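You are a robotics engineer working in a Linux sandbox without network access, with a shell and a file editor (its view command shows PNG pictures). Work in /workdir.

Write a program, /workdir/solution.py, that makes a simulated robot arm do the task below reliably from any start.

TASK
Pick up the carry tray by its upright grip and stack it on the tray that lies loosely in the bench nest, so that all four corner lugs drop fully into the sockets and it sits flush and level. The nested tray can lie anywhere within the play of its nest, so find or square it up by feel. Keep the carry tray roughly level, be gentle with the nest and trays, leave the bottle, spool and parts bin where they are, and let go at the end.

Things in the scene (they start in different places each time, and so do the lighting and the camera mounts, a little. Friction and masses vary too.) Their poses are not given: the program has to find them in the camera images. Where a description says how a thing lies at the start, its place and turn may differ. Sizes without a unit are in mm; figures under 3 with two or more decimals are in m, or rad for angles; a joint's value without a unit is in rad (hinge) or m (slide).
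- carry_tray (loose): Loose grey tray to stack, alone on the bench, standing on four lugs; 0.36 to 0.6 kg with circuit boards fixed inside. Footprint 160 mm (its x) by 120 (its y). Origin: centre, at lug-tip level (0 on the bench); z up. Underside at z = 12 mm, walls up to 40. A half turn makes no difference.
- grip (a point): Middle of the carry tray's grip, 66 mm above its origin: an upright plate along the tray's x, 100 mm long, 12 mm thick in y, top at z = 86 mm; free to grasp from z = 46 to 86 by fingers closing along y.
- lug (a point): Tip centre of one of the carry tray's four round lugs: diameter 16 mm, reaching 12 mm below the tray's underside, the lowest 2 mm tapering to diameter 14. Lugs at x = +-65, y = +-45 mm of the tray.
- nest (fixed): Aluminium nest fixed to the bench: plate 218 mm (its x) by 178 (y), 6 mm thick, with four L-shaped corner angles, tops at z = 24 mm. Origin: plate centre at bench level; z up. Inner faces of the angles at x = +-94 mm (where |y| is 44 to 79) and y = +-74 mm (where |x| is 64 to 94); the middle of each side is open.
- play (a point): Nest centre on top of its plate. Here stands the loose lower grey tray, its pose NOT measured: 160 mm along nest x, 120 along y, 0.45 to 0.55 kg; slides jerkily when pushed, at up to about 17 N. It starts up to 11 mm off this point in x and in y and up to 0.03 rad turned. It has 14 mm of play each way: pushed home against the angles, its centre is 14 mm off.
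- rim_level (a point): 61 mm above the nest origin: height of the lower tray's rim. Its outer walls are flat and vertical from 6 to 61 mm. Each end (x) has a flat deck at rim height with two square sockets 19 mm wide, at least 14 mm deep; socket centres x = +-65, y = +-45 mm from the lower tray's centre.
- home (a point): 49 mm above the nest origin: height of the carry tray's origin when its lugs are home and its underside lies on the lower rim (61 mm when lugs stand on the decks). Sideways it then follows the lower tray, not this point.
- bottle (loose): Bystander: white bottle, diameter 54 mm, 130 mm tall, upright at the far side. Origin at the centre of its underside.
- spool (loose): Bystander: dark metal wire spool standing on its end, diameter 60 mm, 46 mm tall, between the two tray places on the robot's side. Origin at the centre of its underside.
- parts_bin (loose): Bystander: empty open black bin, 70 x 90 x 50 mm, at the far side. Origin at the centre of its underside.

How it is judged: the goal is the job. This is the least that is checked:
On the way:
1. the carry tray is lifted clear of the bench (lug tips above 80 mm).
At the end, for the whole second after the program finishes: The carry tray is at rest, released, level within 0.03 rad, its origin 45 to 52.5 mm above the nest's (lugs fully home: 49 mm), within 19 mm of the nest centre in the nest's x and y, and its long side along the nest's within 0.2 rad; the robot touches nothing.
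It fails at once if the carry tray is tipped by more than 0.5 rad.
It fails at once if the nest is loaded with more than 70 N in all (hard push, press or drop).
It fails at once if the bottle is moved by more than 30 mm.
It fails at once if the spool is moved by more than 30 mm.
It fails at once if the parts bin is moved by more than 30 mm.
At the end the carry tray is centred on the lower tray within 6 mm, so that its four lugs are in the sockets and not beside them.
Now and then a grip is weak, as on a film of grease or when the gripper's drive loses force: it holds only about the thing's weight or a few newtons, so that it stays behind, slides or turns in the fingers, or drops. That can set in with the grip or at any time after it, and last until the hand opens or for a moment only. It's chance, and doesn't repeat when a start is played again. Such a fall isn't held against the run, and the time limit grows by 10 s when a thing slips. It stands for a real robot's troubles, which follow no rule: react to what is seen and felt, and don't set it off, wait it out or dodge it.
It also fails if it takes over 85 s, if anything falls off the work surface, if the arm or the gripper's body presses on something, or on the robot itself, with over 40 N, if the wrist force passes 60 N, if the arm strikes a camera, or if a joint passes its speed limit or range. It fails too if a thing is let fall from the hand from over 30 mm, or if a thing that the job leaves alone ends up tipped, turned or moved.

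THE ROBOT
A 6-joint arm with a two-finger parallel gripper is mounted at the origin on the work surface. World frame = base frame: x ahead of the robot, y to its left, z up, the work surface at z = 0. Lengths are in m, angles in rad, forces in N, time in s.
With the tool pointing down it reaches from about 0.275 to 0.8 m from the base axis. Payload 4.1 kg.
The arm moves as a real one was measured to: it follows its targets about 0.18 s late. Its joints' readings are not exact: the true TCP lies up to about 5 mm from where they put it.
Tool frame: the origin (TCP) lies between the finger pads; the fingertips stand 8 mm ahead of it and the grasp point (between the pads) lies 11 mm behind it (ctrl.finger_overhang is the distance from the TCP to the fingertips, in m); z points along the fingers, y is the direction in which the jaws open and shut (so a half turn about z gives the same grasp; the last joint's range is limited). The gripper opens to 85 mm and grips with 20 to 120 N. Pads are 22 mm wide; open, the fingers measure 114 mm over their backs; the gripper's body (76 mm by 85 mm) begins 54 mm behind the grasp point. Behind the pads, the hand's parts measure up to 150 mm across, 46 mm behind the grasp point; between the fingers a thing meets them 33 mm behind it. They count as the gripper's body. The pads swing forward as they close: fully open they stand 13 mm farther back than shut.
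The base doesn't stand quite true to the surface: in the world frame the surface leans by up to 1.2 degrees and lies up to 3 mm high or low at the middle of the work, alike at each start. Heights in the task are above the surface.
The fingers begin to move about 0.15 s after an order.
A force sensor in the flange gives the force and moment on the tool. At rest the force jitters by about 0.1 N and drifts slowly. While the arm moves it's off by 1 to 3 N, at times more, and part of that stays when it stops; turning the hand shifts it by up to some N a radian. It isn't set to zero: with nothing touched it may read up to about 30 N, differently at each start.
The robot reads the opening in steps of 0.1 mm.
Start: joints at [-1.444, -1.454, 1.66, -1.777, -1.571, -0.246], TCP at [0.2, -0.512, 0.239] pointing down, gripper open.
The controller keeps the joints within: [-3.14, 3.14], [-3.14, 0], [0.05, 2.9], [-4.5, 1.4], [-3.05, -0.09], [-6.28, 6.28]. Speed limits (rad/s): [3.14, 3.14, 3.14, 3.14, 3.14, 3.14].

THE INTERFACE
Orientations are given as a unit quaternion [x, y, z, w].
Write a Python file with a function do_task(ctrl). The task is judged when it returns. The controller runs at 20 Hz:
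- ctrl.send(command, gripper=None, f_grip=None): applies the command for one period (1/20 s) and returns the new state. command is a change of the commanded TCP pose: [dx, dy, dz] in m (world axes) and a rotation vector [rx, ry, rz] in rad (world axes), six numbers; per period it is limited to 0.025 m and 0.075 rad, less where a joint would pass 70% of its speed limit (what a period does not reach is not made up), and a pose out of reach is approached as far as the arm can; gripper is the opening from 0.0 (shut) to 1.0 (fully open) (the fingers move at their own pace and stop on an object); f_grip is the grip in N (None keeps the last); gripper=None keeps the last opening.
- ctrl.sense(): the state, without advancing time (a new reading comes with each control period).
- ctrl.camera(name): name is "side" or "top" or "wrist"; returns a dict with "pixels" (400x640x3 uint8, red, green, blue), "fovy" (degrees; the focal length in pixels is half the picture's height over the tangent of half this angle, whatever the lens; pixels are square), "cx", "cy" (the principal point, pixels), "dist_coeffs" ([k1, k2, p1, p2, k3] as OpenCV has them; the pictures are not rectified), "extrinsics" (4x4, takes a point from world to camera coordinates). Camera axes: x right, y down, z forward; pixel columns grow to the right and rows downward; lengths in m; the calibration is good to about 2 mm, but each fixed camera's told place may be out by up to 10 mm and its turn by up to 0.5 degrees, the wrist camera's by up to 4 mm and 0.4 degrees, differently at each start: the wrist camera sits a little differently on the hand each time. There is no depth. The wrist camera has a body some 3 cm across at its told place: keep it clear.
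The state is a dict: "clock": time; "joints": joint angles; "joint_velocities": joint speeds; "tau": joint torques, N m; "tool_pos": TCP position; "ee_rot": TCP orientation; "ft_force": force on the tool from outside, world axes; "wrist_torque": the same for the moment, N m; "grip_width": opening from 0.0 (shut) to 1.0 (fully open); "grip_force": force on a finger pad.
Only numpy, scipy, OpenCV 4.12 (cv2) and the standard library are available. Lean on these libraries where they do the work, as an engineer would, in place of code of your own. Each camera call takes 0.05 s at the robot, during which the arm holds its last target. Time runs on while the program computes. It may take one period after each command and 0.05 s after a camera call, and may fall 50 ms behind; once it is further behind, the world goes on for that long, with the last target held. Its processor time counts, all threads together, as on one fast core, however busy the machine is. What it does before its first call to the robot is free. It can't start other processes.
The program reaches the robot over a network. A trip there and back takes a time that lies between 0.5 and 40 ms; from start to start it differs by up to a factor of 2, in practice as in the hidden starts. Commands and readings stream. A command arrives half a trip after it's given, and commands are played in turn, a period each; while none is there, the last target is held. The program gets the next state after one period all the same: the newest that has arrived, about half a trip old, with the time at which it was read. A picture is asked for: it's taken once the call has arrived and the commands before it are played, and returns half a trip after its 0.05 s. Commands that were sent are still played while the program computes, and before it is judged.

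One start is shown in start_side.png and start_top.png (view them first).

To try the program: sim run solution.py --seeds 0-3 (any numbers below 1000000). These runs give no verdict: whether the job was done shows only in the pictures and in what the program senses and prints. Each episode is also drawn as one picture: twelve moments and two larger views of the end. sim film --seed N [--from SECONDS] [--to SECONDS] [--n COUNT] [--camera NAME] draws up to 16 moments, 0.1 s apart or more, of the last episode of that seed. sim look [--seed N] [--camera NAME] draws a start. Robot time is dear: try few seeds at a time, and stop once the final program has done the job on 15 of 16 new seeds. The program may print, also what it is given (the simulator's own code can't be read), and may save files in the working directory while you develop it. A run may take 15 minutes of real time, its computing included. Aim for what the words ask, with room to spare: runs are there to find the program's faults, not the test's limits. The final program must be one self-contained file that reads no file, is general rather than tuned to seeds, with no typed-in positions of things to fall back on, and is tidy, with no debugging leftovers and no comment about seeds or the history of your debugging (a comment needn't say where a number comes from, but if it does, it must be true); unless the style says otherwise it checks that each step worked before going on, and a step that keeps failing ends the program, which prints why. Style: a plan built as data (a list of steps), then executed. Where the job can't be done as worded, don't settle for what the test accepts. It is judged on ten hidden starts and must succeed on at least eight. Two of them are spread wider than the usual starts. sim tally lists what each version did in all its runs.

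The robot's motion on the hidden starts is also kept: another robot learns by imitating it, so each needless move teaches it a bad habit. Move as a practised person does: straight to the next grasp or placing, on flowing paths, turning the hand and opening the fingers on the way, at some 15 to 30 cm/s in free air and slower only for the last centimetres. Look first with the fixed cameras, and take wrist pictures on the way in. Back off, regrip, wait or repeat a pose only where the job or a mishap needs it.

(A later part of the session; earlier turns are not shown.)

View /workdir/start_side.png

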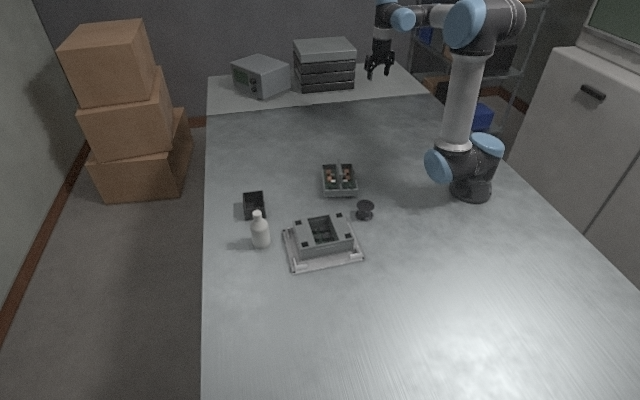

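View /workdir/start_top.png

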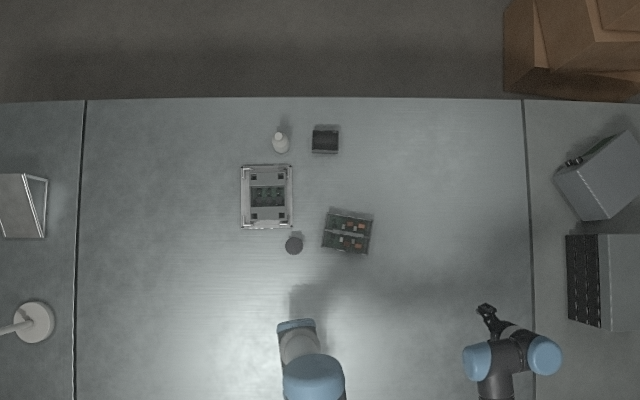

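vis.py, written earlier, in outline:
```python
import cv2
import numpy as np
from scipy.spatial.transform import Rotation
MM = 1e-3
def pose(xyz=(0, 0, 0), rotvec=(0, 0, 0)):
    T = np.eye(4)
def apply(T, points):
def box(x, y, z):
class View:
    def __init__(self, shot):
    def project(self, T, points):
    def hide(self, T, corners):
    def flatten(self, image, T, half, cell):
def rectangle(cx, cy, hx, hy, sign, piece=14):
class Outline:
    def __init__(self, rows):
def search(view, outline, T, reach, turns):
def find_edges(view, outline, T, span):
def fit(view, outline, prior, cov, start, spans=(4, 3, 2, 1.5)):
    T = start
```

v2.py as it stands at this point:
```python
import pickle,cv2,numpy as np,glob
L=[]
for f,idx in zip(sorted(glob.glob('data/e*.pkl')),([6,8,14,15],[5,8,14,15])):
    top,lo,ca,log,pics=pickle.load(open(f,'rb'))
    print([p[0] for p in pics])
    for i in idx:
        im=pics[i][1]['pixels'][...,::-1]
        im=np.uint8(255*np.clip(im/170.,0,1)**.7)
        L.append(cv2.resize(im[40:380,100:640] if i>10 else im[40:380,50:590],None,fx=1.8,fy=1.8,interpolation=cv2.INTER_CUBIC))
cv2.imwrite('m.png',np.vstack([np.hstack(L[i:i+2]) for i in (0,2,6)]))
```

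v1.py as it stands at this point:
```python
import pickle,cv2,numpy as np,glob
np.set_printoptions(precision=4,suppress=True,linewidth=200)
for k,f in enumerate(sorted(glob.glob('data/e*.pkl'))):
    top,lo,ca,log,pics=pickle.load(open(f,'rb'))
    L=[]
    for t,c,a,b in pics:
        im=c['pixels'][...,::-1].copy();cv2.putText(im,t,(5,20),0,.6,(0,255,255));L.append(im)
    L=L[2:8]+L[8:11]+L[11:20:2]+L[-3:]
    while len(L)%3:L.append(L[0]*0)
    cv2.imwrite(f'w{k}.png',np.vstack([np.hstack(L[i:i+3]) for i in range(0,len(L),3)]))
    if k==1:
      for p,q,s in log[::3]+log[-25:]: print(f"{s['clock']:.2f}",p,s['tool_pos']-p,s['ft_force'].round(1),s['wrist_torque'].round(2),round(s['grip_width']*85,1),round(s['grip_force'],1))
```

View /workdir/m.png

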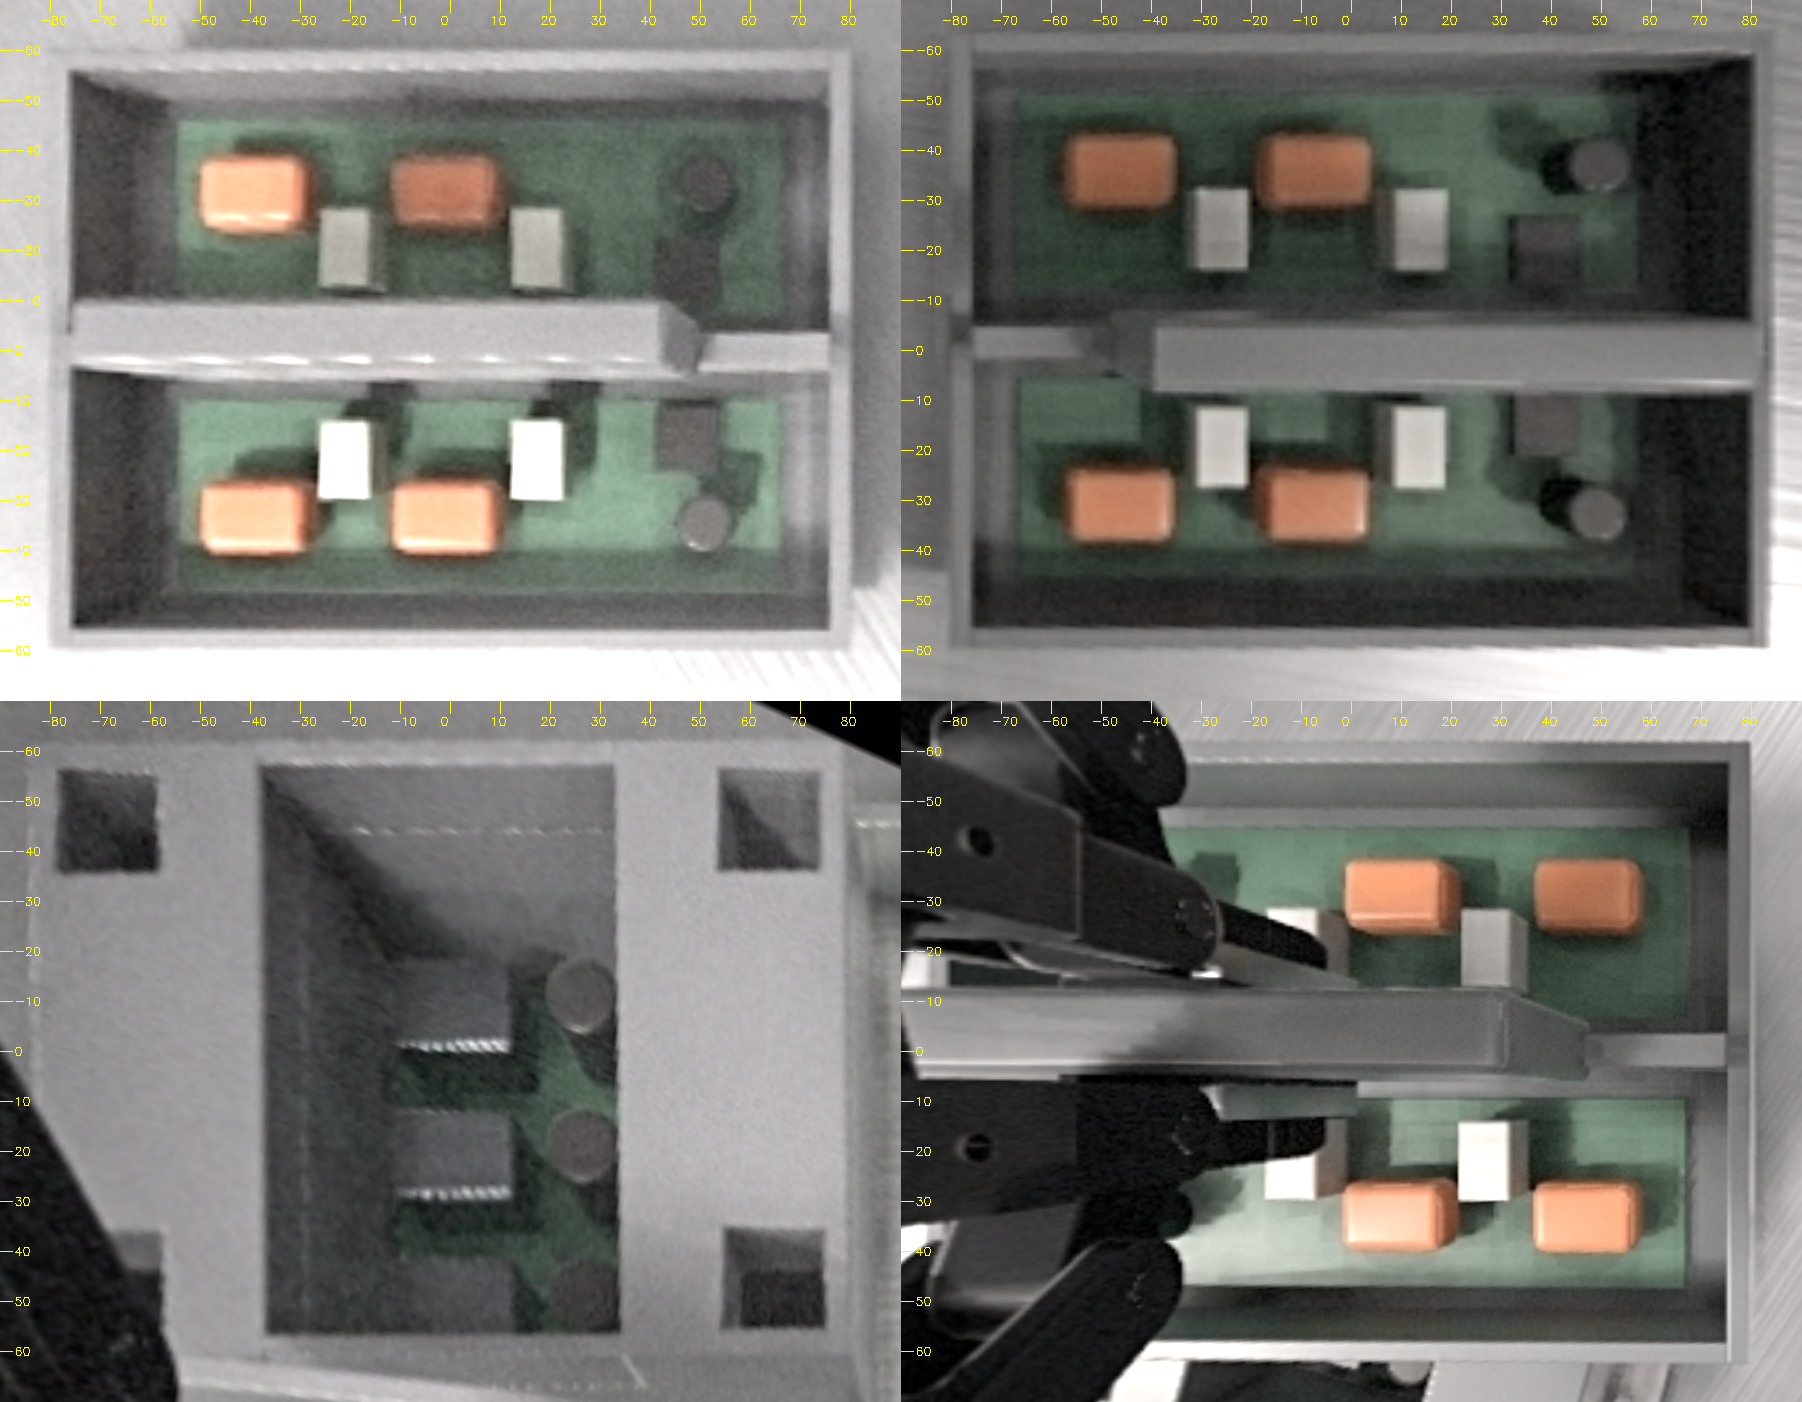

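```bash
cd /workdir; cat > t3.py <<'E'
import pickle,glob
from vis import *
fs=sorted(glob.glob('data/e*.pkl'))
P=pickle.load(open(fs[0],'rb'))[4]
s=P[5][3];tool=pose(s['tool_pos'],Rotation.from_quat(s['ee_rot']).as_rotvec());mount=P[5][1]['extrinsics']@tool
L=[]
for i in (5,6,9):
    v=View(P[i][1]);tool=np.linalg.inv(v.E)@mount
    T=tool@pose((.012,0,-.03))@np.array([[0,0,1,0],[1,0,0,0],[0,1,0,0],[0,0,0,1.]])
    im=np.uint8(np.clip(v.flatten(v.rgb,T,(.09,.05),.0002)[...,::-1]*2,0,255)).copy()
    for x in range(-80,81,10): cv2.line(im,(450+x*5,0),(450+x*5,500),(0,120,120));cv2.putText(im,str(x),(440+x*5,490),0,.4,(0,255,255))
    for y in range(-50,51,10): cv2.line(im,(0,250+y*5),(900,250+y*5),(0,120,120));cv2.putText(im,str(y-30),(4,254+y*5),0,.4,(0,255,255))
    print(P[i][3]['grip_width']*85);L.append(im)
cv2.imwrite('m.png',np.vstack(L))
E
python3 t3.py
```

View /workdir/m.png

```text
84.94426229508197
59.536826697892266
10.870843091334894
```

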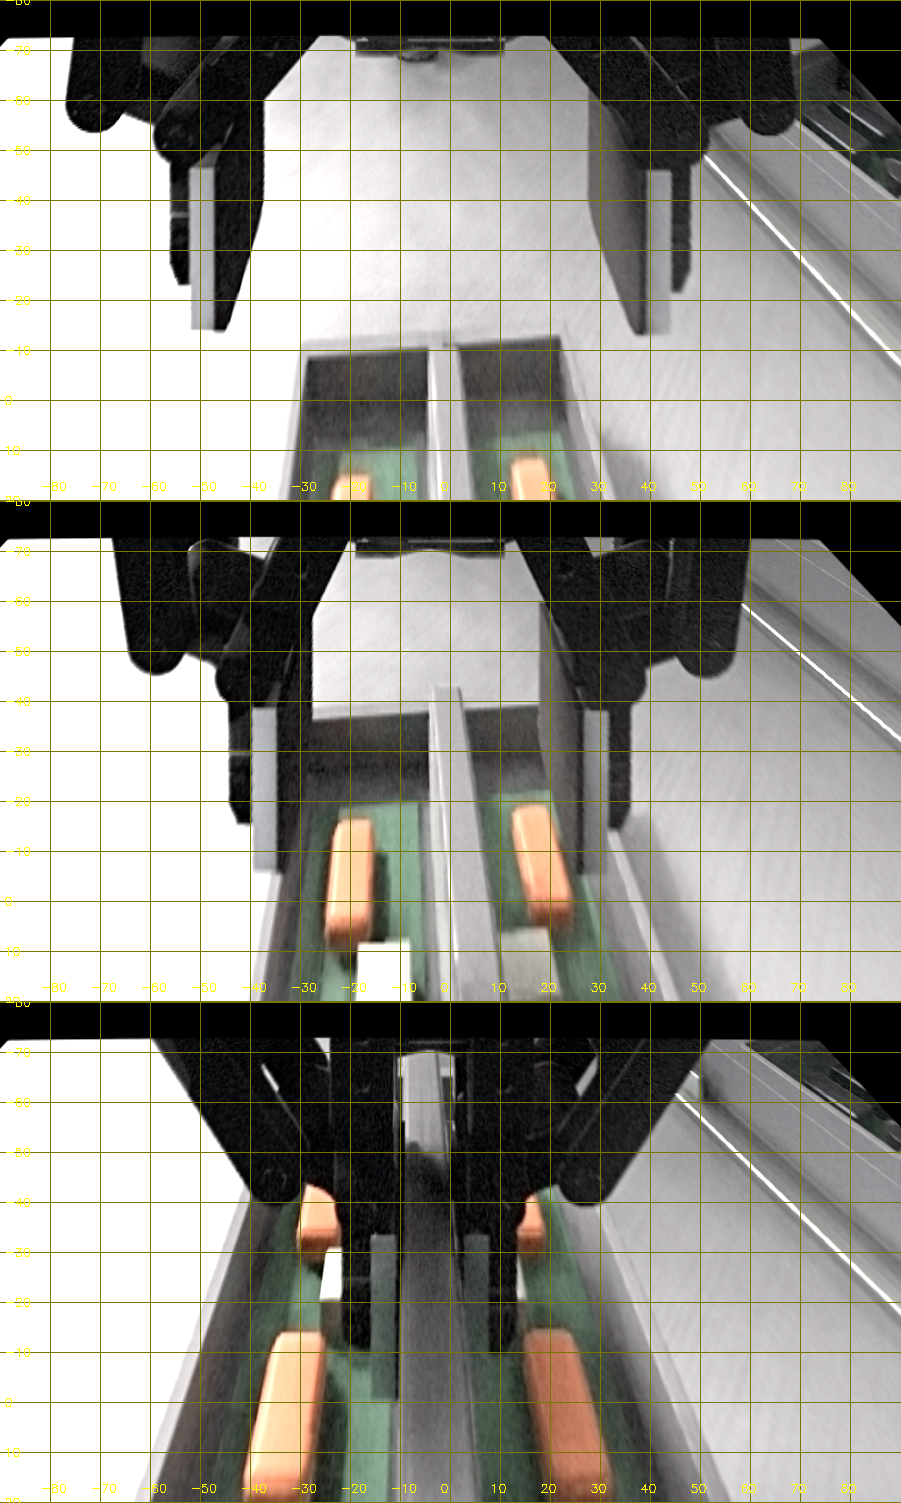

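```bash
cd /workdir; cat > solution.py <<'E'
"""Stack the carry tray on the loose tray in the bench nest.

The fixed cameras find the trays roughly and wrist pictures taken on the way refine them.
The held tray and the sockets are measured in the same pictures, so that most of the camera's
mounting error cancels. The last centimetres are done by feel: the hand yields to side loads
and, if the lugs land on the decks, slides them round until they drop in.

Frames: the carry tray's origin is at lug-tip level. The lower tray's frame is put where that
origin lies when the lugs are home, so the job is to make the two frames coincide.
"""
from collections import Counter, namedtuple
from itertools import product

import cv2
import numpy as np
from scipy.spatial.transform import Rotation

MM = 1e-3
DT = 0.05

HOME_Z = 49 * MM            # lower tray's frame above the bench
LUG = 12 * MM               # length of a lug
GRASP_Z = 58 * MM           # TCP above the carry tray's origin
CARRY_Z = 100 * MM          # lug tips above the bench while carrying
BOTTLE_TOP = 130 * MM
FULL_OPENING = 85 * MM
OPENING = 50 * MM           # finger gap for taking and leaving the grip
GRIP_FORCE = 80.0

SPEED = 0.26                # m/s, sideways in free air
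CLIMB = 0.18                # m/s, up and down in free air
TURN_RATE = 1.1             # rad/s
CREEP = 0.012               # m/s, where contact is expected
TOUCH, PRESS, BUMP = 4.0, 7.0, 18.0     # N

MAX_TRIES = 4
TIME_LIMIT = 80.0


class Mishap(Exception):
    """A step did not work."""


class Unseen(Mishap):
    """The fixed cameras do not show both trays."""


class Astray(Mishap):
    """The carry tray is not in the hand, or does not lie where it should."""


class Slipped(Mishap):
    """The carry tray is still between the fingers but is not held properly."""


class Missed(Mishap):
    """The sockets were not found."""


# ---------------------------------------------------------------- geometry

def pose(xyz=(0, 0, 0), rotvec=(0, 0, 0)):
    T = np.eye(4)
    T[:3, :3] = Rotation.from_rotvec(rotvec).as_matrix()
    T[:3, 3] = xyz
    return T


def rotvec(R):
    return Rotation.from_matrix(R[:3, :3]).as_rotvec()


def apply(T, points):
    return points @ T[:3, :3].T + T[:3, 3]


def offset(A, B):
    """Shift and turn from pose A to pose B in A's axes, as six numbers."""
    D = np.linalg.inv(A) @ B
    return np.r_[D[:3, 3], rotvec(D)]


def blend(A, B, share):
    d = offset(A, B) * share
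    return A @ pose(d[:3], d[3:])


def apart(A, B):
    """Horizontal distance between two poses."""
    return np.linalg.norm(A[:2, 3] - B[:2, 3])


def facing(T, other):
    """T or its half turn about z, whichever has its x axis nearer to that of `other`."""
    return T if T[:3, 0] @ other[:3, 0] >= 0 else T @ pose(rotvec=(0, 0, np.pi))


GRASP = pose((0, 0, GRASP_Z), (np.pi, 0, 0))
TRAY_BOX = np.array(list(product((-82, 82), (-62, 62), (8, 42)))) * MM
LUG_TIPS = np.array(list(product((-65, 65), (-45, 45), (0,)))) * MM


# ---------------------------------------------------------------- pictures

class View:
    """An undistorted picture with its camera, and a mask of the pixels that may be used."""

    def __init__(self, shot):
        f = shot["pixels"].shape[0] / 2 / np.tan(np.radians(shot["fovy"]) / 2)
        K = np.array([[f, 0, shot["cx"]], [0, f, shot["cy"]], [0, 0, 1]])
        self.extrinsics = np.asarray(shot["extrinsics"])
        self.matrix = K @ self.extrinsics[:3]
        rgb = cv2.undistort(shot["pixels"], K, np.asarray(shot["dist_coeffs"])).astype(np.float32)
        red, green, blue = cv2.split(rgb + 10)
        self.grey = (red + green + blue) / 3
        self.tint = np.maximum(red, green) / blue       # high on the circuit boards
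        self.free = np.zeros_like(self.grey)
        self.free[5:-5, 5:-5] = 1

    def project(self, T, points):
        q = apply(self.matrix @ T, points)
        return q[..., :2] / q[..., 2:]

    def hide(self, T, corners):
        cv2.fillConvexPoly(self.free, cv2.convexHull(np.int32(self.project(T, corners))), 0)

    def hide_hand(self, tool, gap):
        half = gap / 2 / MM
        tip = 5 - 13 * (gap / FULL_OPENING) ** 2
        finger = [(0.6 * half - 4, -80), (half - 4, tip), (half + 15, tip), (half + 15, -80)]
        links = [(half, -80), (half, tip - 39), (half + 36, tip - 39), (half / 2 + 62, -80)]
        for side, part in product((1, -1), (finger, links)):
            self.hide(tool, np.array([(12, side * y, z) for y, z in part]) * MM)

    def flatten(self, image, T, size, cell):
        """Resample an image on the xy plane of T; pixel (0, 0) is at T's origin."""
        H = self.matrix @ T @ np.array([[cell, 0, 0], [0, cell, 0], [0, 0, 0], [0, 0, 1]])
        return cv2.warpPerspective(image, H, size, flags=cv2.INTER_LINEAR | cv2.WARP_INVERSE_MAP,
                                   borderMode=cv2.BORDER_REPLICATE)


class Pattern:
    """A coarse plan view of a tray: pairs of regions of which the first is the brighter."""

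    CELL = 4 * MM
    TURNS = np.radians(np.arange(0, 180, 6))

    def __init__(self, contrasts):
        n, fine = 57, 4
        axis = (np.arange(n * fine) - (n * fine - 1) / 2) * self.CELL / fine / MM
        u, v = np.meshgrid(axis, axis)
        self.kernels = []
        for c, s in zip(np.cos(self.TURNS), np.sin(self.TURNS)):
            def region(cx, cy, hx, hy):
                return (abs(abs(c * u + s * v) - cx) < hx) & (abs(abs(c * v - s * u) - cy) < hy)
            self.kernels.append([
                cv2.resize(np.float32(high / high.sum() - low / low.sum()), (n, n),
                           interpolation=cv2.INTER_AREA) * fine ** 2
                for high, low in contrasts(region)])

    def find(self, view, image, corner, extent):
        """Best match in a level window that starts at `corner`: (x, y, yaw, score)."""
        size = tuple(int(e / self.CELL) for e in extent)
        plan = view.flatten(image, pose(corner), size, self.CELL)
        scores = np.array([np.min([cv2.filter2D(plan, -1, k) for k in kernels], 0)
                           for kernels in self.kernels])
        k, row, col = np.unravel_index(scores.argmax(), scores.shape)
        a, b, c = (scores[(k + d) % len(scores), row, col] for d in (-1, 0, 1))
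        yaw = (k + 0.5 * (c - a) / max(2 * b - a - c, 1e-9)) * self.TURNS[1]
        return corner[0] + col * self.CELL, corner[1] + row * self.CELL, yaw, b


def lower_contrasts(region):
    decks = region(58, 0, 21, 59) & ~region(65, 45, 11, 11)
    return [(decks, region(65, 45, 8, 8)), (decks, region(0, 0, 33, 52))]


def carry_contrasts(region):
    around = region(0, 0, 90, 72) & ~region(0, 0, 72, 55)
    return [(region(0, 29, 66, 22), around | region(0, 0, 70, 5))]


LOWER_PATTERN = Pattern(lower_contrasts)
CARRY_PATTERN = Pattern(carry_contrasts)


def board_map(view):
    """How strongly each pixel is coloured like a circuit board, whatever the light's hue."""
    tint = cv2.GaussianBlur(view.tint, None, 0.8)
    return np.clip(tint / np.median(tint[::8, ::8]) - 1, 0, 0.15) / 0.15


def rectangle(centre, half, z, sign, tinted=False, piece=14, sides="xy"):
    """Short pieces of a level rectangle's sides, in mm.

    `sign` is 1 if the picture brightens outwards across them, -1 if it darkens, 0 if either.
    """
    rows = []
    for nx, ny in ((1, 0), (-1, 0), (0, 1), (0, -1)):
        if ("x" if nx else "y") in sides:
            length = 2 * half[1 if nx else 0] - 4
            n = max(1, round(length / piece))
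            for s in ((np.arange(n) + 0.5) / n - 0.5) * length:
                rows.append((centre[0] + nx * half[0] - ny * s, centre[1] + ny * half[1] + nx * s, z,
                             nx, ny, length / n / 2, sign, tinted))
    return rows


class Outline:
    """A tray's edges, and how to lay them on a picture."""

    STEP = 0.5      # pixels between samples across an edge
    NUDGES = [pose(d[:3], d[3:]) for d in np.eye(6) * 1e-5]

    def __init__(self, *rectangles):
        x, y, z, nx, ny, half, self.sign, tinted = np.array(sum(rectangles, []), float).T
        self.tinted = tinted > 0
        self.mid = np.c_[x, y, z] * MM
        self.normal = np.c_[nx, ny, 0 * x]
        along = np.c_[-ny, nx, 0 * x] * half[:, None] * MM
        self.points = self.mid[:, None] + np.linspace(-1, 1, 9)[:, None] * along[:, None]

    def scan(self, view, T, span):
        """Edge strength within `span` pixels across each piece, were the tray at T."""
        uv = view.project(T, self.points)
        mid = uv[:, 4]
        tangent = uv[:, -1] - uv[:, 0]
        normal = tangent[:, ::-1] * (-1, 1) / np.linalg.norm(tangent, axis=1, keepdims=True)
        outward = view.project(T, self.mid + self.normal * MM) - mid
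        normal *= np.sign(np.sum(normal * outward, 1, keepdims=True))
        n = int(span / self.STEP) + 2
        across = np.arange(-n, n + 1) * self.STEP
        grid = np.float32(uv[:, :, None] + across[:, None] * normal[:, None, None])
        grey, tint, free = (
            cv2.remap(image, grid.reshape(len(mid), -1, 2), None, cv2.INTER_LINEAR)
            .reshape(grid.shape[:3]).mean(1) for image in (view.grey, view.tint, view.free))
        profile = np.where(self.tinted[:, None], tint, grey) + 1e-6
        slope = 2 * (profile[:, 4:] - profile[:, :-4]) / (profile[:, 4:] + profile[:, :-4])
        slope = np.where(self.sign[:, None] == 0, abs(slope), slope * self.sign[:, None])
        clear = np.minimum(free[:, 4:], free[:, :-4]) > 0.99
        jacobian = np.stack([np.sum((view.project(T @ d, self.mid) - mid) * normal, 1)
                             for d in self.NUDGES], 1) / 1e-5
        return np.maximum(slope, 0) * clear, clear[:, n - 2], jacobian

    def search(self, view, T, sigma):
        """The best pose on a grid about T. Given the rest, x and y are found independently."""
        def steps(axis, step):
            n = round(2.5 * sigma[axis] / step)
            return np.arange(-n, n + 1) * step

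        rest = np.array(list(product([0], [0], steps(2, 2 * MM), [0], steps(4, 0.04), steps(5, 0.014))))
        span = 12 + 2.5 * max(sigma[:3]) / MM * 2
        slope, _, jacobian = self.scan(view, T, span)
        merit = np.tanh(slope / 0.12) * np.where(self.sign == 0, 0.6, 1)[:, None]
        score = -0.3 * np.sum((rest / sigma) ** 2, 1)
        base = rest @ jacobian.T
        for axis in (0, 1):
            pieces = np.flatnonzero(self.normal[:, axis])
            shifts = steps(axis, 0.7 * MM)
            pixels = base[:, None, pieces] + shifts[:, None] * jacobian[pieces, axis]
            index = np.clip(np.int32(pixels / self.STEP + merit.shape[1] / 2), 0, merit.shape[1] - 1)
            total = merit[pieces, index].sum(2) - 0.3 * (shifts / sigma[axis]) ** 2
            rest[:, axis] = shifts[total.argmax(1)]
            score += total.max(1)
        best = rest[score.argmax()]
        return T @ pose(best[:3], best[3:])

    def fit(self, view, T, prior, cov):
        """Robust Gauss-Newton from T: (pose, covariance, pieces in view, share that match)."""
        info = np.linalg.inv(cov)
        rows = np.arange(len(self.mid))
        for span in (4, 3, 2, 2, 2):
            slope, seen, J = self.scan(view, T, span)
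            across = (np.arange(slope.shape[1]) * self.STEP - span)[1:-1]
            a, b, c = slope[:, :-2], slope[:, 1:-1], slope[:, 2:]
            peaks = b * ((b >= a) & (b > c)) * np.exp(-(across / span) ** 2)
            k = peaks.argmax(1)
            a, b, c = a[rows, k], b[rows, k], c[rows, k]
            miss = across[k] + 0.5 * self.STEP * (c - a) / np.maximum(2 * b - a - c, 1e-6)
            match = seen * (peaks[rows, k] > 0.02) * np.tanh(b / 0.12) / (1 + (miss / (0.35 * span)) ** 2)
            weight = match * np.where(self.tinted, 0.3, 1) / 0.5 ** 2
            H = info + J.T @ (J * weight[:, None])
            d = np.linalg.solve(H, J.T @ (weight * miss) - info @ offset(prior, T))
            T = T @ pose(d[:3], d[3:])
        return T, np.linalg.inv(H), seen.sum(), match.sum() / max(seen.sum(), 1)

    def locate(self, view, prior, cov):
        """Measure the tray near `prior`: (pose, covariance), or None if it is not seen there."""
        sigma = np.sqrt(np.diag(cov))
        T = self.search(view, prior, sigma)
        if max(sigma[:2]) > 3 * MM:
            T = self.search(view, T, np.minimum(sigma, [2 * MM, 2 * MM, 3 * MM, 1, 0.02, 0.012]))
        T, cov, seen, match = self.fit(view, T, prior, cov)
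        return (T, cov) if seen >= 24 and match >= 0.45 else None


LOWER_OUTLINE = Outline(
    *(rectangle(c, (9.5, 9.5), 12, 1, piece=8) for c in product((65, -65), (45, -45))),     # sockets
    rectangle((0, 0), (35, 56), 12, 1),                                                     # opening
    rectangle((0, 0), (80, 60), 12, 0))                                                     # rim
CARRY_OUTLINE = Outline(
    rectangle((0, 0), (80, 60), 40, 0),                                                     # rim, outside
    rectangle((0, 0), (76, 56), 40, 1),                                                     # rim, inside
    *(rectangle((x, 0), (12, 3), 40, -1, piece=10, sides="y") for x in (64, -64)),          # centre rib
    rectangle((0, 0), (66, 51), 18, -1, tinted=True))                                       # boards


def spread(x, y, z, roll, pitch, yaw):
    """Covariance of a pose from standard deviations in mm and degrees."""
    return np.diag(np.r_[np.array([x, y, z]) * MM, np.radians([roll, pitch, yaw])] ** 2)


class Track:
    """A tray's pose in the world, refined picture by picture."""

    def __init__(self, outline, T, cov):
        self.outline, self.pose, self.cov = outline, T, cov
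        self.seen_from = None

    def face(self, other):
        T = facing(self.pose, other)
        turn = np.kron(np.eye(2), self.pose[:3, :3].T @ T[:3, :3])
        self.pose, self.cov = T, turn @ self.cov @ turn

    def update(self, view, tool):
        cov = self.cov
        if self.seen_from is not None:
            # Calibration errors make an earlier picture less true the farther the hand has moved.
            d = offset(self.seen_from, tool)
            drift = 0.3 + 8 * np.linalg.norm(d[:3]) + 3 * np.linalg.norm(d[3:])
            cov = cov + spread(drift, drift, drift / 2, 0.1, 0.1, 0.2)
        found = self.outline.locate(view, self.pose, cov)
        if found:
            (self.pose, self.cov), self.seen_from = found, tool
        return bool(found)


# ---------------------------------------------------------------- motion

class Arm:
    """The controller, with its commanded pose and a watch on the clock."""

    def __init__(self, ctrl):
        self.ctrl = ctrl
        self.read(ctrl.sense())
        self.target = self.tool.copy()
        self.opening = FULL_OPENING
        self.mount = np.asarray(ctrl.camera("wrist")["extrinsics"]) @ self.tool
        self.usual_force = self.wrench[:3]

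    def read(self, state):
        self.tool = pose(state["tool_pos"], Rotation.from_quat(state["ee_rot"]).as_rotvec())
        self.wrench = np.r_[state["ft_force"], state["wrist_torque"]]
        self.gap = state["grip_width"] * FULL_OPENING
        self.grip_force = state["grip_force"]
        self.clock = state["clock"]

    def step(self, target=None):
        """Command a pose for one period, or hold the last one."""
        target = self.target if target is None else target
        shift = target[:3, 3] - self.target[:3, 3]
        turn = rotvec(target[:3, :3] @ self.target[:3, :3].T)
        share = 1 / max(1, np.linalg.norm(shift) / 0.024, np.linalg.norm(turn) / 0.072)
        self.nudge(shift * share, turn * share)

    def nudge(self, shift, turn=(0, 0, 0)):
        moved = pose(self.target[:3, 3] + shift, turn)
        moved[:3, :3] = moved[:3, :3] @ self.target[:3, :3]
        self.target = moved
        self.usual_force = 0.9 * self.usual_force + 0.1 * self.wrench[:3]
        self.read(self.ctrl.send(np.r_[shift, turn], gripper=self.opening / FULL_OPENING, f_grip=GRIP_FORCE))

    def wait(self, seconds, until=lambda: False):
        for _ in range(round(seconds / DT)):
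            if until():
                break
            self.step()
        return until()

    @property
    def bumped(self):
        return np.linalg.norm(self.wrench[:3] - self.usual_force) > BUMP

    def recoil(self):
        """Take back the part of the command that the arm has not yet followed."""
        for _ in range(2):
            self.step(self.tool)

    def look(self):
        """A wrist picture with the hand masked out, and the tool pose it was taken from."""
        view = View(self.ctrl.camera("wrist"))
        tool = np.linalg.inv(view.extrinsics) @ self.mount
        view.hide_hand(tool, self.gap)
        return view, tool


def ramp(distance, speed):
    """Progress from 0 to 1, period by period, with a smooth start and stop."""
    rate = np.convolve(np.ones(1 + int(distance / speed / DT)), np.hanning(11)[1:-1])
    return np.cumsum(rate) / rate.sum()


def sweep(start, goal, up=(0, 0), down=(0, 0), turn_share=0.8):
    """Tool poses of one flowing move: up, across while turning, and down along the goal's axis.

    `up` and `down` each give a length and the part of it that must be travelled straight; the
    rest overlaps with the move across. `goal` is a function, as pictures refine it on the way.
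    """
    aim = goal()

    def legs():
        lift = np.array([0, 0, up[0]])
        sink = aim[:3, 2] * down[0]
        return lift, aim[:3, 3] - sink - lift - start[:3, 3], sink

    angle = np.linalg.norm(offset(start, aim)[3:])
    seconds = max(np.linalg.norm(legs()[1]) / SPEED, angle / TURN_RATE / turn_share)
    rise, across, turn, fall = ramp(up[0], CLIMB), ramp(seconds, 1), ramp(seconds * turn_share, 1), ramp(down[0], CLIMB)
    leave = np.searchsorted(rise * up[0], up[1])
    arrive = max(leave, leave + len(across) - 2 - np.searchsorted(fall * down[0], down[0] - down[1]))
    channels = ((rise, 0), (across, leave), (fall, arrive), (turn, leave))
    periods = max(len(profile) + delay for profile, delay in channels)
    for i in range(periods):
        aim = blend(aim, goal(), max(0.25, 1 / (periods - i)))
        *shares, turned = (np.interp(i - delay, np.arange(len(p)), p, left=0) for p, delay in channels)
        T = blend(start, aim, turned)
        T[:3, 3] = start[:3, 3] + np.dot(shares, legs())
        yield T


def raised(T, height):
    return pose((0, 0, height)) @ T


# ---------------------------------------------------------------- the job

class Job:
    """The steps of the job and what is known so far."""

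    def __init__(self, ctrl):
        self.arm = Arm(ctrl)
        self.tray = self.lower = None       # Tracks
        self.pick_place = None              # where the carry tray first stood
        self.gripped = self.held = None     # its pose in the tool frame: when gripped, and now

    def survey(self):
        """Find both trays in the top camera."""
        view = View(self.arm.ctrl.camera("top"))
        corner, extent = (0.22, -0.56), (0.68, 1.12)        # the bench within the arm's reach
        x, y, yaw, score = LOWER_PATTERN.find(view, np.log(view.grey), (*corner, HOME_Z + LUG), extent)
        if score < 0.3:
            raise Unseen("the lower tray is not in the top picture")
        self.lower = Track(LOWER_OUTLINE, pose((x, y, HOME_Z), (0, 0, yaw)), spread(10, 10, 4, 0.7, 0.7, 1.5))
        boards = board_map(view)
        boards[tuple(np.int32(view.project(self.lower.pose, np.zeros((1, 3)))[0])[::-1])] = 0
        x, y, yaw, score = CARRY_PATTERN.find(view, boards, (*corner, 22 * MM), extent)
        self.pick_place = pose((x, y, 0), (0, 0, yaw))
        if score < 0.25 or apart(self.pick_place, self.lower.pose) < 0.12:
            raise Unseen("the carry tray is not in the top picture")
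        self.tray = Track(CARRY_OUTLINE, self.pick_place, spread(10, 10, 4, 0.7, 0.7, 2))

    def reach(self):
        """Go down round the grip, refining its place on the way."""
        arm, tray = self.arm, self.tray
        tray.face(arm.target)
        drop = np.clip(arm.target[2, 3] - tray.pose[2, 3] - GRASP_Z, 0.05, 0.18)
        marks = [0.19, 0.12] if tray.seen_from is None else [0.12]
        for target in sweep(arm.target, lambda: tray.pose @ GRASP, down=(drop, 0.05)):
            arm.step(target)
            if arm.bumped:
                arm.recoil()
                raise Astray("the hand met something on its way to the grip")
            if marks and np.linalg.norm(offset(tray.pose @ GRASP, arm.tool)[:3]) < marks[0]:
                marks.pop(0)
                tray.update(*arm.look())
                if not marks:
                    if tray.seen_from is None:
                        raise Astray("the wrist camera does not see the carry tray")
                    arm.opening = OPENING

    def grip(self):
        """Close on the grip and check that the fingers hold it."""
        arm = self.arm
        arm.opening = 0
        firm = arm.wait(1.2, lambda: arm.grip_force > 0.75 * GRIP_FORCE and arm.gap < 16 * MM)
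        if not firm or arm.gap < 8 * MM:
            raise Astray(f"no firm grip ({arm.grip_force:.0f} N at {arm.gap / MM:.0f} mm)")
        x, _, z, _, pitch, _ = offset(np.linalg.inv(GRASP), np.linalg.inv(arm.tool) @ self.tray.pose)
        self.gripped = self.held = np.linalg.inv(GRASP) @ pose((x, 0, z), (0, pitch, 0))
        self.held_cov = spread(2, 3, 2, 0.3, 0.8, 0.4)
        self.measured = False

    def feel_grip(self):
        if self.arm.gap < 8 * MM:
            raise Astray("the carry tray has left the fingers")
        if self.arm.grip_force < 0.3 * GRIP_FORCE:
            raise Slipped("the grip has gone weak")

    def see_grip(self):
        """Measure the tray in the hand. Returns the picture, with the tray masked out."""
        view, tool = self.arm.look()
        found = CARRY_OUTLINE.locate(view, tool @ self.gripped, spread(2.5, 2.5, 3, 0.3, 1.5, 0.4))
        if not found:
            raise Slipped("the carry tray is not where it was gripped")
        self.held = np.linalg.inv(tool) @ found[0]
        view.hide(found[0], TRAY_BOX)
        return view, tool

    def hover(self):
        return self.lower.pose @ pose((0, 0, LUG + 6 * MM)) @ np.linalg.inv(self.held)

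    def carry(self):
        """Lift the tray and bring it over the sockets, measuring them on the way."""
        arm, lower = self.arm, self.lower
        lower.face(arm.target)
        lowest = apply(arm.target @ self.held, LUG_TIPS)[:, 2].min()
        up = (CARRY_Z - lowest, 0.05)
        down = (CARRY_Z - HOME_Z - LUG - 6 * MM, 10 * MM)
        marks = [0.165, 0.12, 0.075]
        start, looked = arm.tool, arm.clock
        for target in sweep(arm.target, self.hover, up, down, turn_share=0.7):
            arm.step(target)
            self.feel_grip()
            due = marks and apart(arm.tool, lower.pose) < marks[0]
            if due or (arm.clock > looked + 0.5 and marks):
                looked = arm.clock
                picture = self.see_grip()
                if due:
                    marks.pop(0)
                    lower.update(*picture)
        if lower.seen_from is None:
            raise Missed("the wrist camera did not see the sockets")

    def gap_to_home(self):
        return offset(self.lower.pose, self.arm.tool @ self.held)[2]

    def seat(self):
        """Lower the lugs into the sockets by feel."""
        arm = self.arm
        free = []
        while len(free) < 5:
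            arm.nudge((0, 0, -CREEP * DT))
            free.append(arm.wrench)
        tare = np.mean(free[-3:], 0)
        touching, spiral = 0, 0.0
        for _ in range(200):
            self.feel_grip()
            load = arm.wrench - tare
            height = self.gap_to_home()
            shift, turn = np.zeros(3), np.zeros(3)
            if load[2] > (TOUCH / 2 if touching else TOUCH):
                if not touching:
                    shift[2] = 0.7 * (arm.tool[2, 3] - arm.target[2, 3])
                touching += 1
                shift[2] += 0.008 * MM * (load[2] - PRESS)
            else:
                touching = 0
                shift[2] = -CREEP * DT
            shift[:2] = 0.02 * MM * (load[:2] - np.clip(load[:2], -1.5, 1.5))
            turn[2] = 1e-3 * (load[5] - np.clip(load[5], -0.05, 0.05))
            if touching >= 5 and height < 4 * MM or height < -4 * MM:
                return
            if touching > 20:
                raise Missed("stuck")
            arm.nudge(shift, turn)

    def release(self):
        """Open the fingers and rise clear of the grip."""
        arm = self.arm
        arm.opening = OPENING
        if not arm.wait(1.5, lambda: arm.gap > 24 * MM):
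            raise Astray("the fingers do not open")
        above = arm.target @ pose((0, 0, -0.1))
        for target in sweep(arm.target, lambda: above):
            arm.step(target)

    def inspect(self):
        """Check that the tray lies flush and centred on the lower one."""
        view, tool = self.arm.look()
        found = CARRY_OUTLINE.locate(view, self.lower.pose, spread(4, 4, 6, 2, 2, 1))
        print(offset(self.lower.pose, found[0]) * [1e3, 1e3, 1e3, 57, 57, 57] if found else None)


PLAN = [Job.survey, Job.reach, Job.grip, Job.carry, Job.seat, Job.release, Job.inspect]


def do_task(ctrl):
    job = Job(ctrl)
    for step in PLAN:
        try:
            step(job)
        except Mishap as e:
            print(step.__name__, repr(e))
            return
E
cat > harness_tail.py <<'E'

# ======== dev harness (not part of the solution) ========
import pickle as _pk, time as _time, traceback as _tb
np.set_printoptions(precision=2,suppress=True,linewidth=200)
_U=np.array([1e3,1e3,1e3,57.3,57.3,57.3])
def _show(T): return np.r_[T[:3,3]*1e3,np.degrees(Rotation.from_matrix(T[:3,:3]).as_euler('xyz'))]
class _Ctrl:
    def __init__(s,c): s.c=c;s.log=[];s.pics=[];s.hook=None;s.phase='';s.fits=[]
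    def sense(s): return s.c.sense()
    def send(s,cmd,gripper=None,f_grip=None):
        if s.hook: cmd,gripper,f_grip=s.hook(cmd,gripper,f_grip)
        st=s.c.send(cmd,gripper=gripper,f_grip=f_grip);s.log.append((s.phase,np.array(cmd),gripper,st));return st
    def camera(s,n):
        r=s.c.camera(n);s.pics.append((s.phase,n,r,s.c.sense()));return r
_C=None;_J=None
_fit=Outline.fit
def _fit2(self,view,T,prior,cov):
    r=_fit(self,view,T,prior,cov);_C.fits.append((len(_C.pics)-1,self is LOWER_OUTLINE,prior,cov,r));return r
Outline.fit=_fit2
_do=do_task
def do_task(ctrl):
    global _C,_J
    _C=_Ctrl(ctrl)
    def tr(frame,ev,arg): pass
    _init=Job.__init__
    def init(self,c):
        global _J
        _J=self;_init(self,c)
    Job.__init__=init
    _send=_C.send
    import sys
    def phase():
        f=sys._getframe();n=''
        while f:
            if f.f_code.co_name in Job.__dict__ and f.f_code.co_name!='__init__' and isinstance(f.f_locals.get('self'),Job): n=f.f_code.co_name
            f=f.f_back
        return n
    def send(*a,**k): _C.phase=phase();return _send(*a,**k)
    _cam=_C.camera
    def cam(n): _C.phase=phase();return _cam(n)
    _C.send=send;_C.camera=cam
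    if 'inject' in globals(): inject(_C)
    try: _do(_C)
    except Exception: print(_tb.format_exc())
    for i in range(6): ctrl.send(np.zeros(6))
    end=ctrl.camera('wrist');_C.pics.append(('end','wrist',end,ctrl.sense()))
    name='data/r%04d.pkl'%(int(abs(_C.log[0][3]['ft_force'][0])*0+abs(_J.pick_place0[0,3] if hasattr(_J,'pick_place0') else 0))+int(abs(next(p[2] for p in _C.pics if p[1]=='top')['extrinsics'][1,3])*1e6)%10000)
    _pk.dump(dict(log=_C.log,pics=_C.pics,fits=_C.fits,mount=_J.arm.mount),open(name,'wb'))
    ph=[];[ph.append((p,s['clock'])) for p,_,_,s in _C.log if not ph or ph[-1][0]!=p]
    print(name,' '.join(f'{p}@{t:.1f}' for p,t in ph))
    L=[s for p,_,_,s in _C.log if p=='seat']
    if len(L)>6:
        F=np.array([s['ft_force'] for s in L]);F-=F[2:5].mean(0)
        print('seat max lateral %.1f max z %.1f'%(np.linalg.norm(F[5:,:2],axis=1).max(),F[:,2].max()))
    if globals().get('VERBOSE',1):
      for i,low,prior,cov,(T,c,seen,m) in _C.fits[:60]:
        p,n,r,s=_C.pics[i];tool=np.linalg.inv(r['extrinsics'])@_J.arm.mount
        held=not low and p in('carry','seat')
        print(f"{s['clock']:.2f}",p,'lower' if low else 'held ' if held else 'tray ',offset(np.linalg.inv(GRASP),np.linalg.inv(tool)@T)*_U if held else _show(T),'sd',np.sqrt(np.diag(c))*_U,seen,f'{m:.2f}',f'd={apart(tool,T)*1e3:.0f}')
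E
cat solution.py harness_tail.py > dev.py; sim run dev.py --seeds 0-3
```

```text
seed 0: ran (12.11 s, 0.41 s of it while the program computed)
  peaks (forces smoothed over 0.04 s; joint_speed as a share of its limit): {'wrist_N': 9.19, 'joint_speed': 0.27}
  printed:
    [-1.38  0.49 -1.55 -0.49  0.43  0.08]
    data/r5359.pkl reach@0.5 grip@3.3 carry@3.7 seat@7.1 release@9.0
    seat max lateral 4.0 max z 13.4
    2.22 reach tray  [ 581.84 -257.56    6.86    0.2    -0.53  -99.51] sd [0.43 0.3  0.47 0.4  0.28 0.12] 86 0.67 d=110
    2.56 reach tray  [ 581.06 -257.6     6.76    0.13   -0.55  -99.55] sd [0.21 0.18 0.27 0.3  0.17 0.09] 98 0.63 d=52
    4.28 carry held  [ 0.76  0.34 -0.26  0.28 -0.12  0.11] sd [0.21 0.11 0.21 0.26 0.27 0.08] 69 0.59 d=1
    4.79 carry held  [ 0.69  0.44 -0.    0.29  0.06  0.09] sd [0.2  0.11 0.2  0.25 0.26 0.07] 69 0.61 d=1
    5.31 carry held  [ 0.61  0.33 -0.    0.23  0.06  0.2 ] sd [0.2  0.1  0.19 0.25 0.26 0.07] 69 0.63 d=1
    5.83 carry held  [ 0.57  0.3  -0.05  0.19  0.17  0.21] sd [0.21 0.11 0.21 0.26 0.27 0.08] 69 0.60 d=1
    5.94 carry held  [ 0.53  0.28 -0.07  0.    0.21  0.2 ] sd [0.21 0.11 0.21 0.26 0.28 0.08] 69 0.59 d=1
    5.94 carry lower [606.64 153.82  50.67  -0.02  -0.1  -18.41] sd [0.24 0.39 0.54 0.23 0.15 0.1 ] 62 0.83 d=152
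    6.26 carry held  [ 0.52  0.29  0.02 -0.01  0.26  0.18] sd [0.2  0.11 0.21 0.26 0.27 0.08] 69 0.60 d=1
    6.26 carry lower [606.23 153.38  50.68  -0.09  -0.12 -18.41] sd [0.2  0.3  0.46 0.22 0.15 0.12] 49 0.83 d=114
    6.52 carry held  [ 0.46  0.3  -0.01  0.01  0.3   0.17] sd [0.21 0.11 0.21 0.26 0.28 0.08] 69 0.56 d=1
    6.52 carry lower [605.79 152.92  50.62  -0.12  -0.11 -18.41] sd [0.19 0.23 0.47 0.24 0.17 0.12] 39 0.86 d=69
    10.43 inspect tray  [604.63 153.82  49.07  -0.61   0.32 -18.33] sd [0.17 0.29 0.27 0.59 0.23 0.09] 97 0.62 d=1
seed 1: ran (12.32 s, 0.29 s of it while the program computed)
  peaks (forces smoothed over 0.04 s; joint_speed as a share of its limit): {'wrist_N': 7.76, 'joint_speed': 0.38}
  printed:
    [ 0.38  0.35  1.    1.59 -0.54  0.07]
    data/r6138.pkl reach@0.5 grip@4.4 carry@4.9 seat@7.4 release@9.2
    seat max lateral 3.0 max z 13.6
    3.44 reach tray  [ 587.41  146.57   -0.67    0.7     0.01 -147.84] sd [0.37 0.22 0.49 0.3  0.2  0.1 ] 116 0.54 d=104
    3.77 reach tray  [ 586.47  145.83    0.03    0.72   -0.16 -147.7 ] sd [0.18 0.14 0.27 0.23 0.14 0.08] 116 0.54 d=38
    5.43 carry held  [ 0.57  3.83  0.06  0.04 -0.07  0.18] sd [0.22 0.11 0.22 0.24 0.29 0.08] 69 0.57 d=5
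    5.96 carry held  [ 0.73  3.86 -0.07  0.07 -0.28  0.18] sd [0.23 0.11 0.23 0.24 0.31 0.08] 69 0.55 d=4
    6.47 carry held  [ 0.58  3.91 -0.01  0.06 -0.13  0.11] sd [0.22 0.11 0.22 0.24 0.29 0.07] 69 0.58 d=4
    6.47 carry lower [ 620.93 -179.7    53.      0.42    0.34 -162.67] sd [0.09 0.19 0.28 0.13 0.17 0.09] 86 0.67 d=168
    6.74 carry held  [ 0.62  3.96  0.08  0.16 -0.17  0.14] sd [0.22 0.1  0.21 0.23 0.28 0.07] 69 0.60 d=4
    6.74 carry lower [ 621.62 -179.88   52.88    0.46    0.34 -162.7 ] sd [0.08 0.22 0.32 0.16 0.15 0.1 ] 54 0.77 d=111
    6.97 carry held  [ 0.63  3.98  0.11  0.17 -0.17  0.14] sd [0.21 0.1  0.2  0.23 0.28 0.07] 69 0.61 d=4
    6.97 carry lower [ 622.14 -179.95   53.09    0.48    0.41 -162.68] sd [0.11 0.2  0.38 0.19 0.17 0.11] 39 0.72 d=62
    10.63 inspect tray  [ 621.87 -180.4    54.08    2.08   -0.13 -162.62] sd [0.19 0.3  0.3  0.59 0.24 0.1 ] 98 0.53 d=5
seed 2: ran (11.91 s, 0.34 s of it while the program computed)
  peaks (forces smoothed over 0.04 s; joint_speed as a share of its limit): {'wrist_N': 6.5, 'joint_speed': 0.46}
  printed:
    [ 0.29 -1.24 -0.72 -0.39 -0.11 -0.01]
    data/r8695.pkl reach@0.5 grip@3.5 carry@3.9 seat@7.0 release@8.8
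    seat max lateral 3.4 max z 9.9
    2.46 reach tray  [ 520.44  -89.25    1.12    0.19   -0.33 -126.51] sd [0.33 0.18 0.39 0.29 0.16 0.09] 116 0.67 d=111
    2.79 reach tray  [ 519.22  -89.47    1.46    0.11   -0.39 -126.43] sd [0.18 0.13 0.25 0.21 0.12 0.07] 116 0.64 d=53
    4.51 carry held  [ 1.93  0.72  1.02 -0.1  -0.04 -0.13] sd [0.21 0.11 0.21 0.26 0.28 0.07] 69 0.58 d=2
    5.03 carry held  [ 1.87  0.71  1.03 -0.15  0.03 -0.09] sd [0.21 0.11 0.21 0.25 0.28 0.08] 69 0.60 d=2
    5.54 carry held  [1.68 0.68 1.14 0.21 0.26 0.  ] sd [0.21 0.1  0.2  0.24 0.28 0.08] 69 0.61 d=2
    5.91 carry held  [ 1.67  0.62  1.15  0.09  0.48 -0.1 ] sd [0.2  0.1  0.19 0.24 0.26 0.07] 69 0.63 d=2
    5.91 carry lower [651.83 231.49  47.51   0.41   0.09 162.83] sd [0.15 0.47 0.54 0.21 0.17 0.12] 60 0.70 d=156
    6.17 carry held  [ 1.76  0.57  1.01 -0.    0.35 -0.1 ] sd [0.2  0.1  0.21 0.24 0.27 0.07] 69 0.62 d=2
    6.17 carry lower [650.43 230.87  47.53   0.5    0.12 162.88] sd [0.15 0.32 0.44 0.21 0.16 0.14] 47 0.76 d=109
    6.43 carry held  [ 1.66  0.54  1.1  -0.02  0.46 -0.07] sd [0.22 0.1  0.21 0.24 0.29 0.07] 69 0.61 d=2
    6.43 carry lower [649.48 230.61  47.54   0.59   0.15 163.04] sd [0.18 0.26 0.47 0.23 0.18 0.14] 35 0.75 d=65
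    10.25 inspect tray  [649.56 231.88  46.81   0.19   0.03 163.03] sd [0.17 0.28 0.26 0.57 0.24 0.09] 99 0.59 d=3
seed 3: ran (12.42 s, 0.34 s of it while the program computed)
  peaks (forces smoothed over 0.04 s; joint_speed as a share of its limit): {'wrist_N': 7.7, 'joint_speed': 0.4}
  printed:
    [-0.45 -0.88 -0.39 -0.3   0.18  0.13]
    data/r3171.pkl reach@0.5 grip@4.0 carry@4.5 seat@7.5 release@9.3
    seat max lateral 3.8 max z 12.6
    3.03 reach tray  [ 517.4    91.27    1.6     0.47   -0.15 -145.49] sd [0.44 0.29 0.55 0.32 0.21 0.13] 98 0.52 d=121
    3.39 reach tray  [ 516.19   91.07    1.58    0.6    -0.25 -145.44] sd [0.19 0.15 0.29 0.22 0.14 0.08] 111 0.58 d=49
    5.06 carry held  [ 0.99  1.26  0.24 -0.01  0.    0.04] sd [0.21 0.11 0.19 0.25 0.27 0.08] 69 0.57 d=2
    5.58 carry held  [ 1.06  1.27  0.19 -0.06 -0.01  0.02] sd [0.21 0.11 0.2  0.26 0.27 0.08] 69 0.59 d=2
    6.09 carry held  [ 1.27  1.25 -2.85 -0.15 -0.29  0.11] sd [0.22 0.11 0.22 0.26 0.28 0.08] 69 0.55 d=2
    6.56 carry held  [ 1.16  1.37 -2.73  0.21 -0.13  0.05] sd [0.21 0.1  0.2  0.24 0.27 0.08] 69 0.61 d=2
    6.56 carry lower [ 642.31 -279.86   55.35    0.45    0.2  -177.1 ] sd [0.2  0.29 0.43 0.21 0.18 0.12] 61 0.75 d=141
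    6.67 carry held  [ 1.14  1.37 -2.76  0.22 -0.12  0.05] sd [0.22 0.1  0.2  0.24 0.27 0.08] 69 0.58 d=2
    6.67 carry lower [ 642.39 -279.54   55.65    0.54    0.21 -177.12] sd [0.18 0.27 0.4  0.22 0.17 0.13] 50 0.74 d=113
    6.99 carry held  [ 0.95  1.35 -2.79  0.23 -0.01 -0.01] sd [0.22 0.1  0.2  0.23 0.28 0.08] 69 0.59 d=2
    6.99 carry lower [ 642.42 -279.28   56.11    0.62    0.2  -177.12] sd [0.21 0.22 0.47 0.23 0.19 0.13] 36 0.70 d=64
    10.75 inspect tray  [ 642.83 -278.38   55.71    0.32    0.38 -176.99] sd [0.17 0.29 0.27 0.58 0.23 0.09] 100 0.61 d=2
seed 0 drawn, picture: /workdir/pics/film_18_0.png
seed 1 drawn, picture: /workdir/pics/film_18_1.png
seed 2 drawn, picture: /workdir/pics/film_18_2.png
seed 3 drawn, picture: /workdir/pics/film_18_3.png
4 run
```

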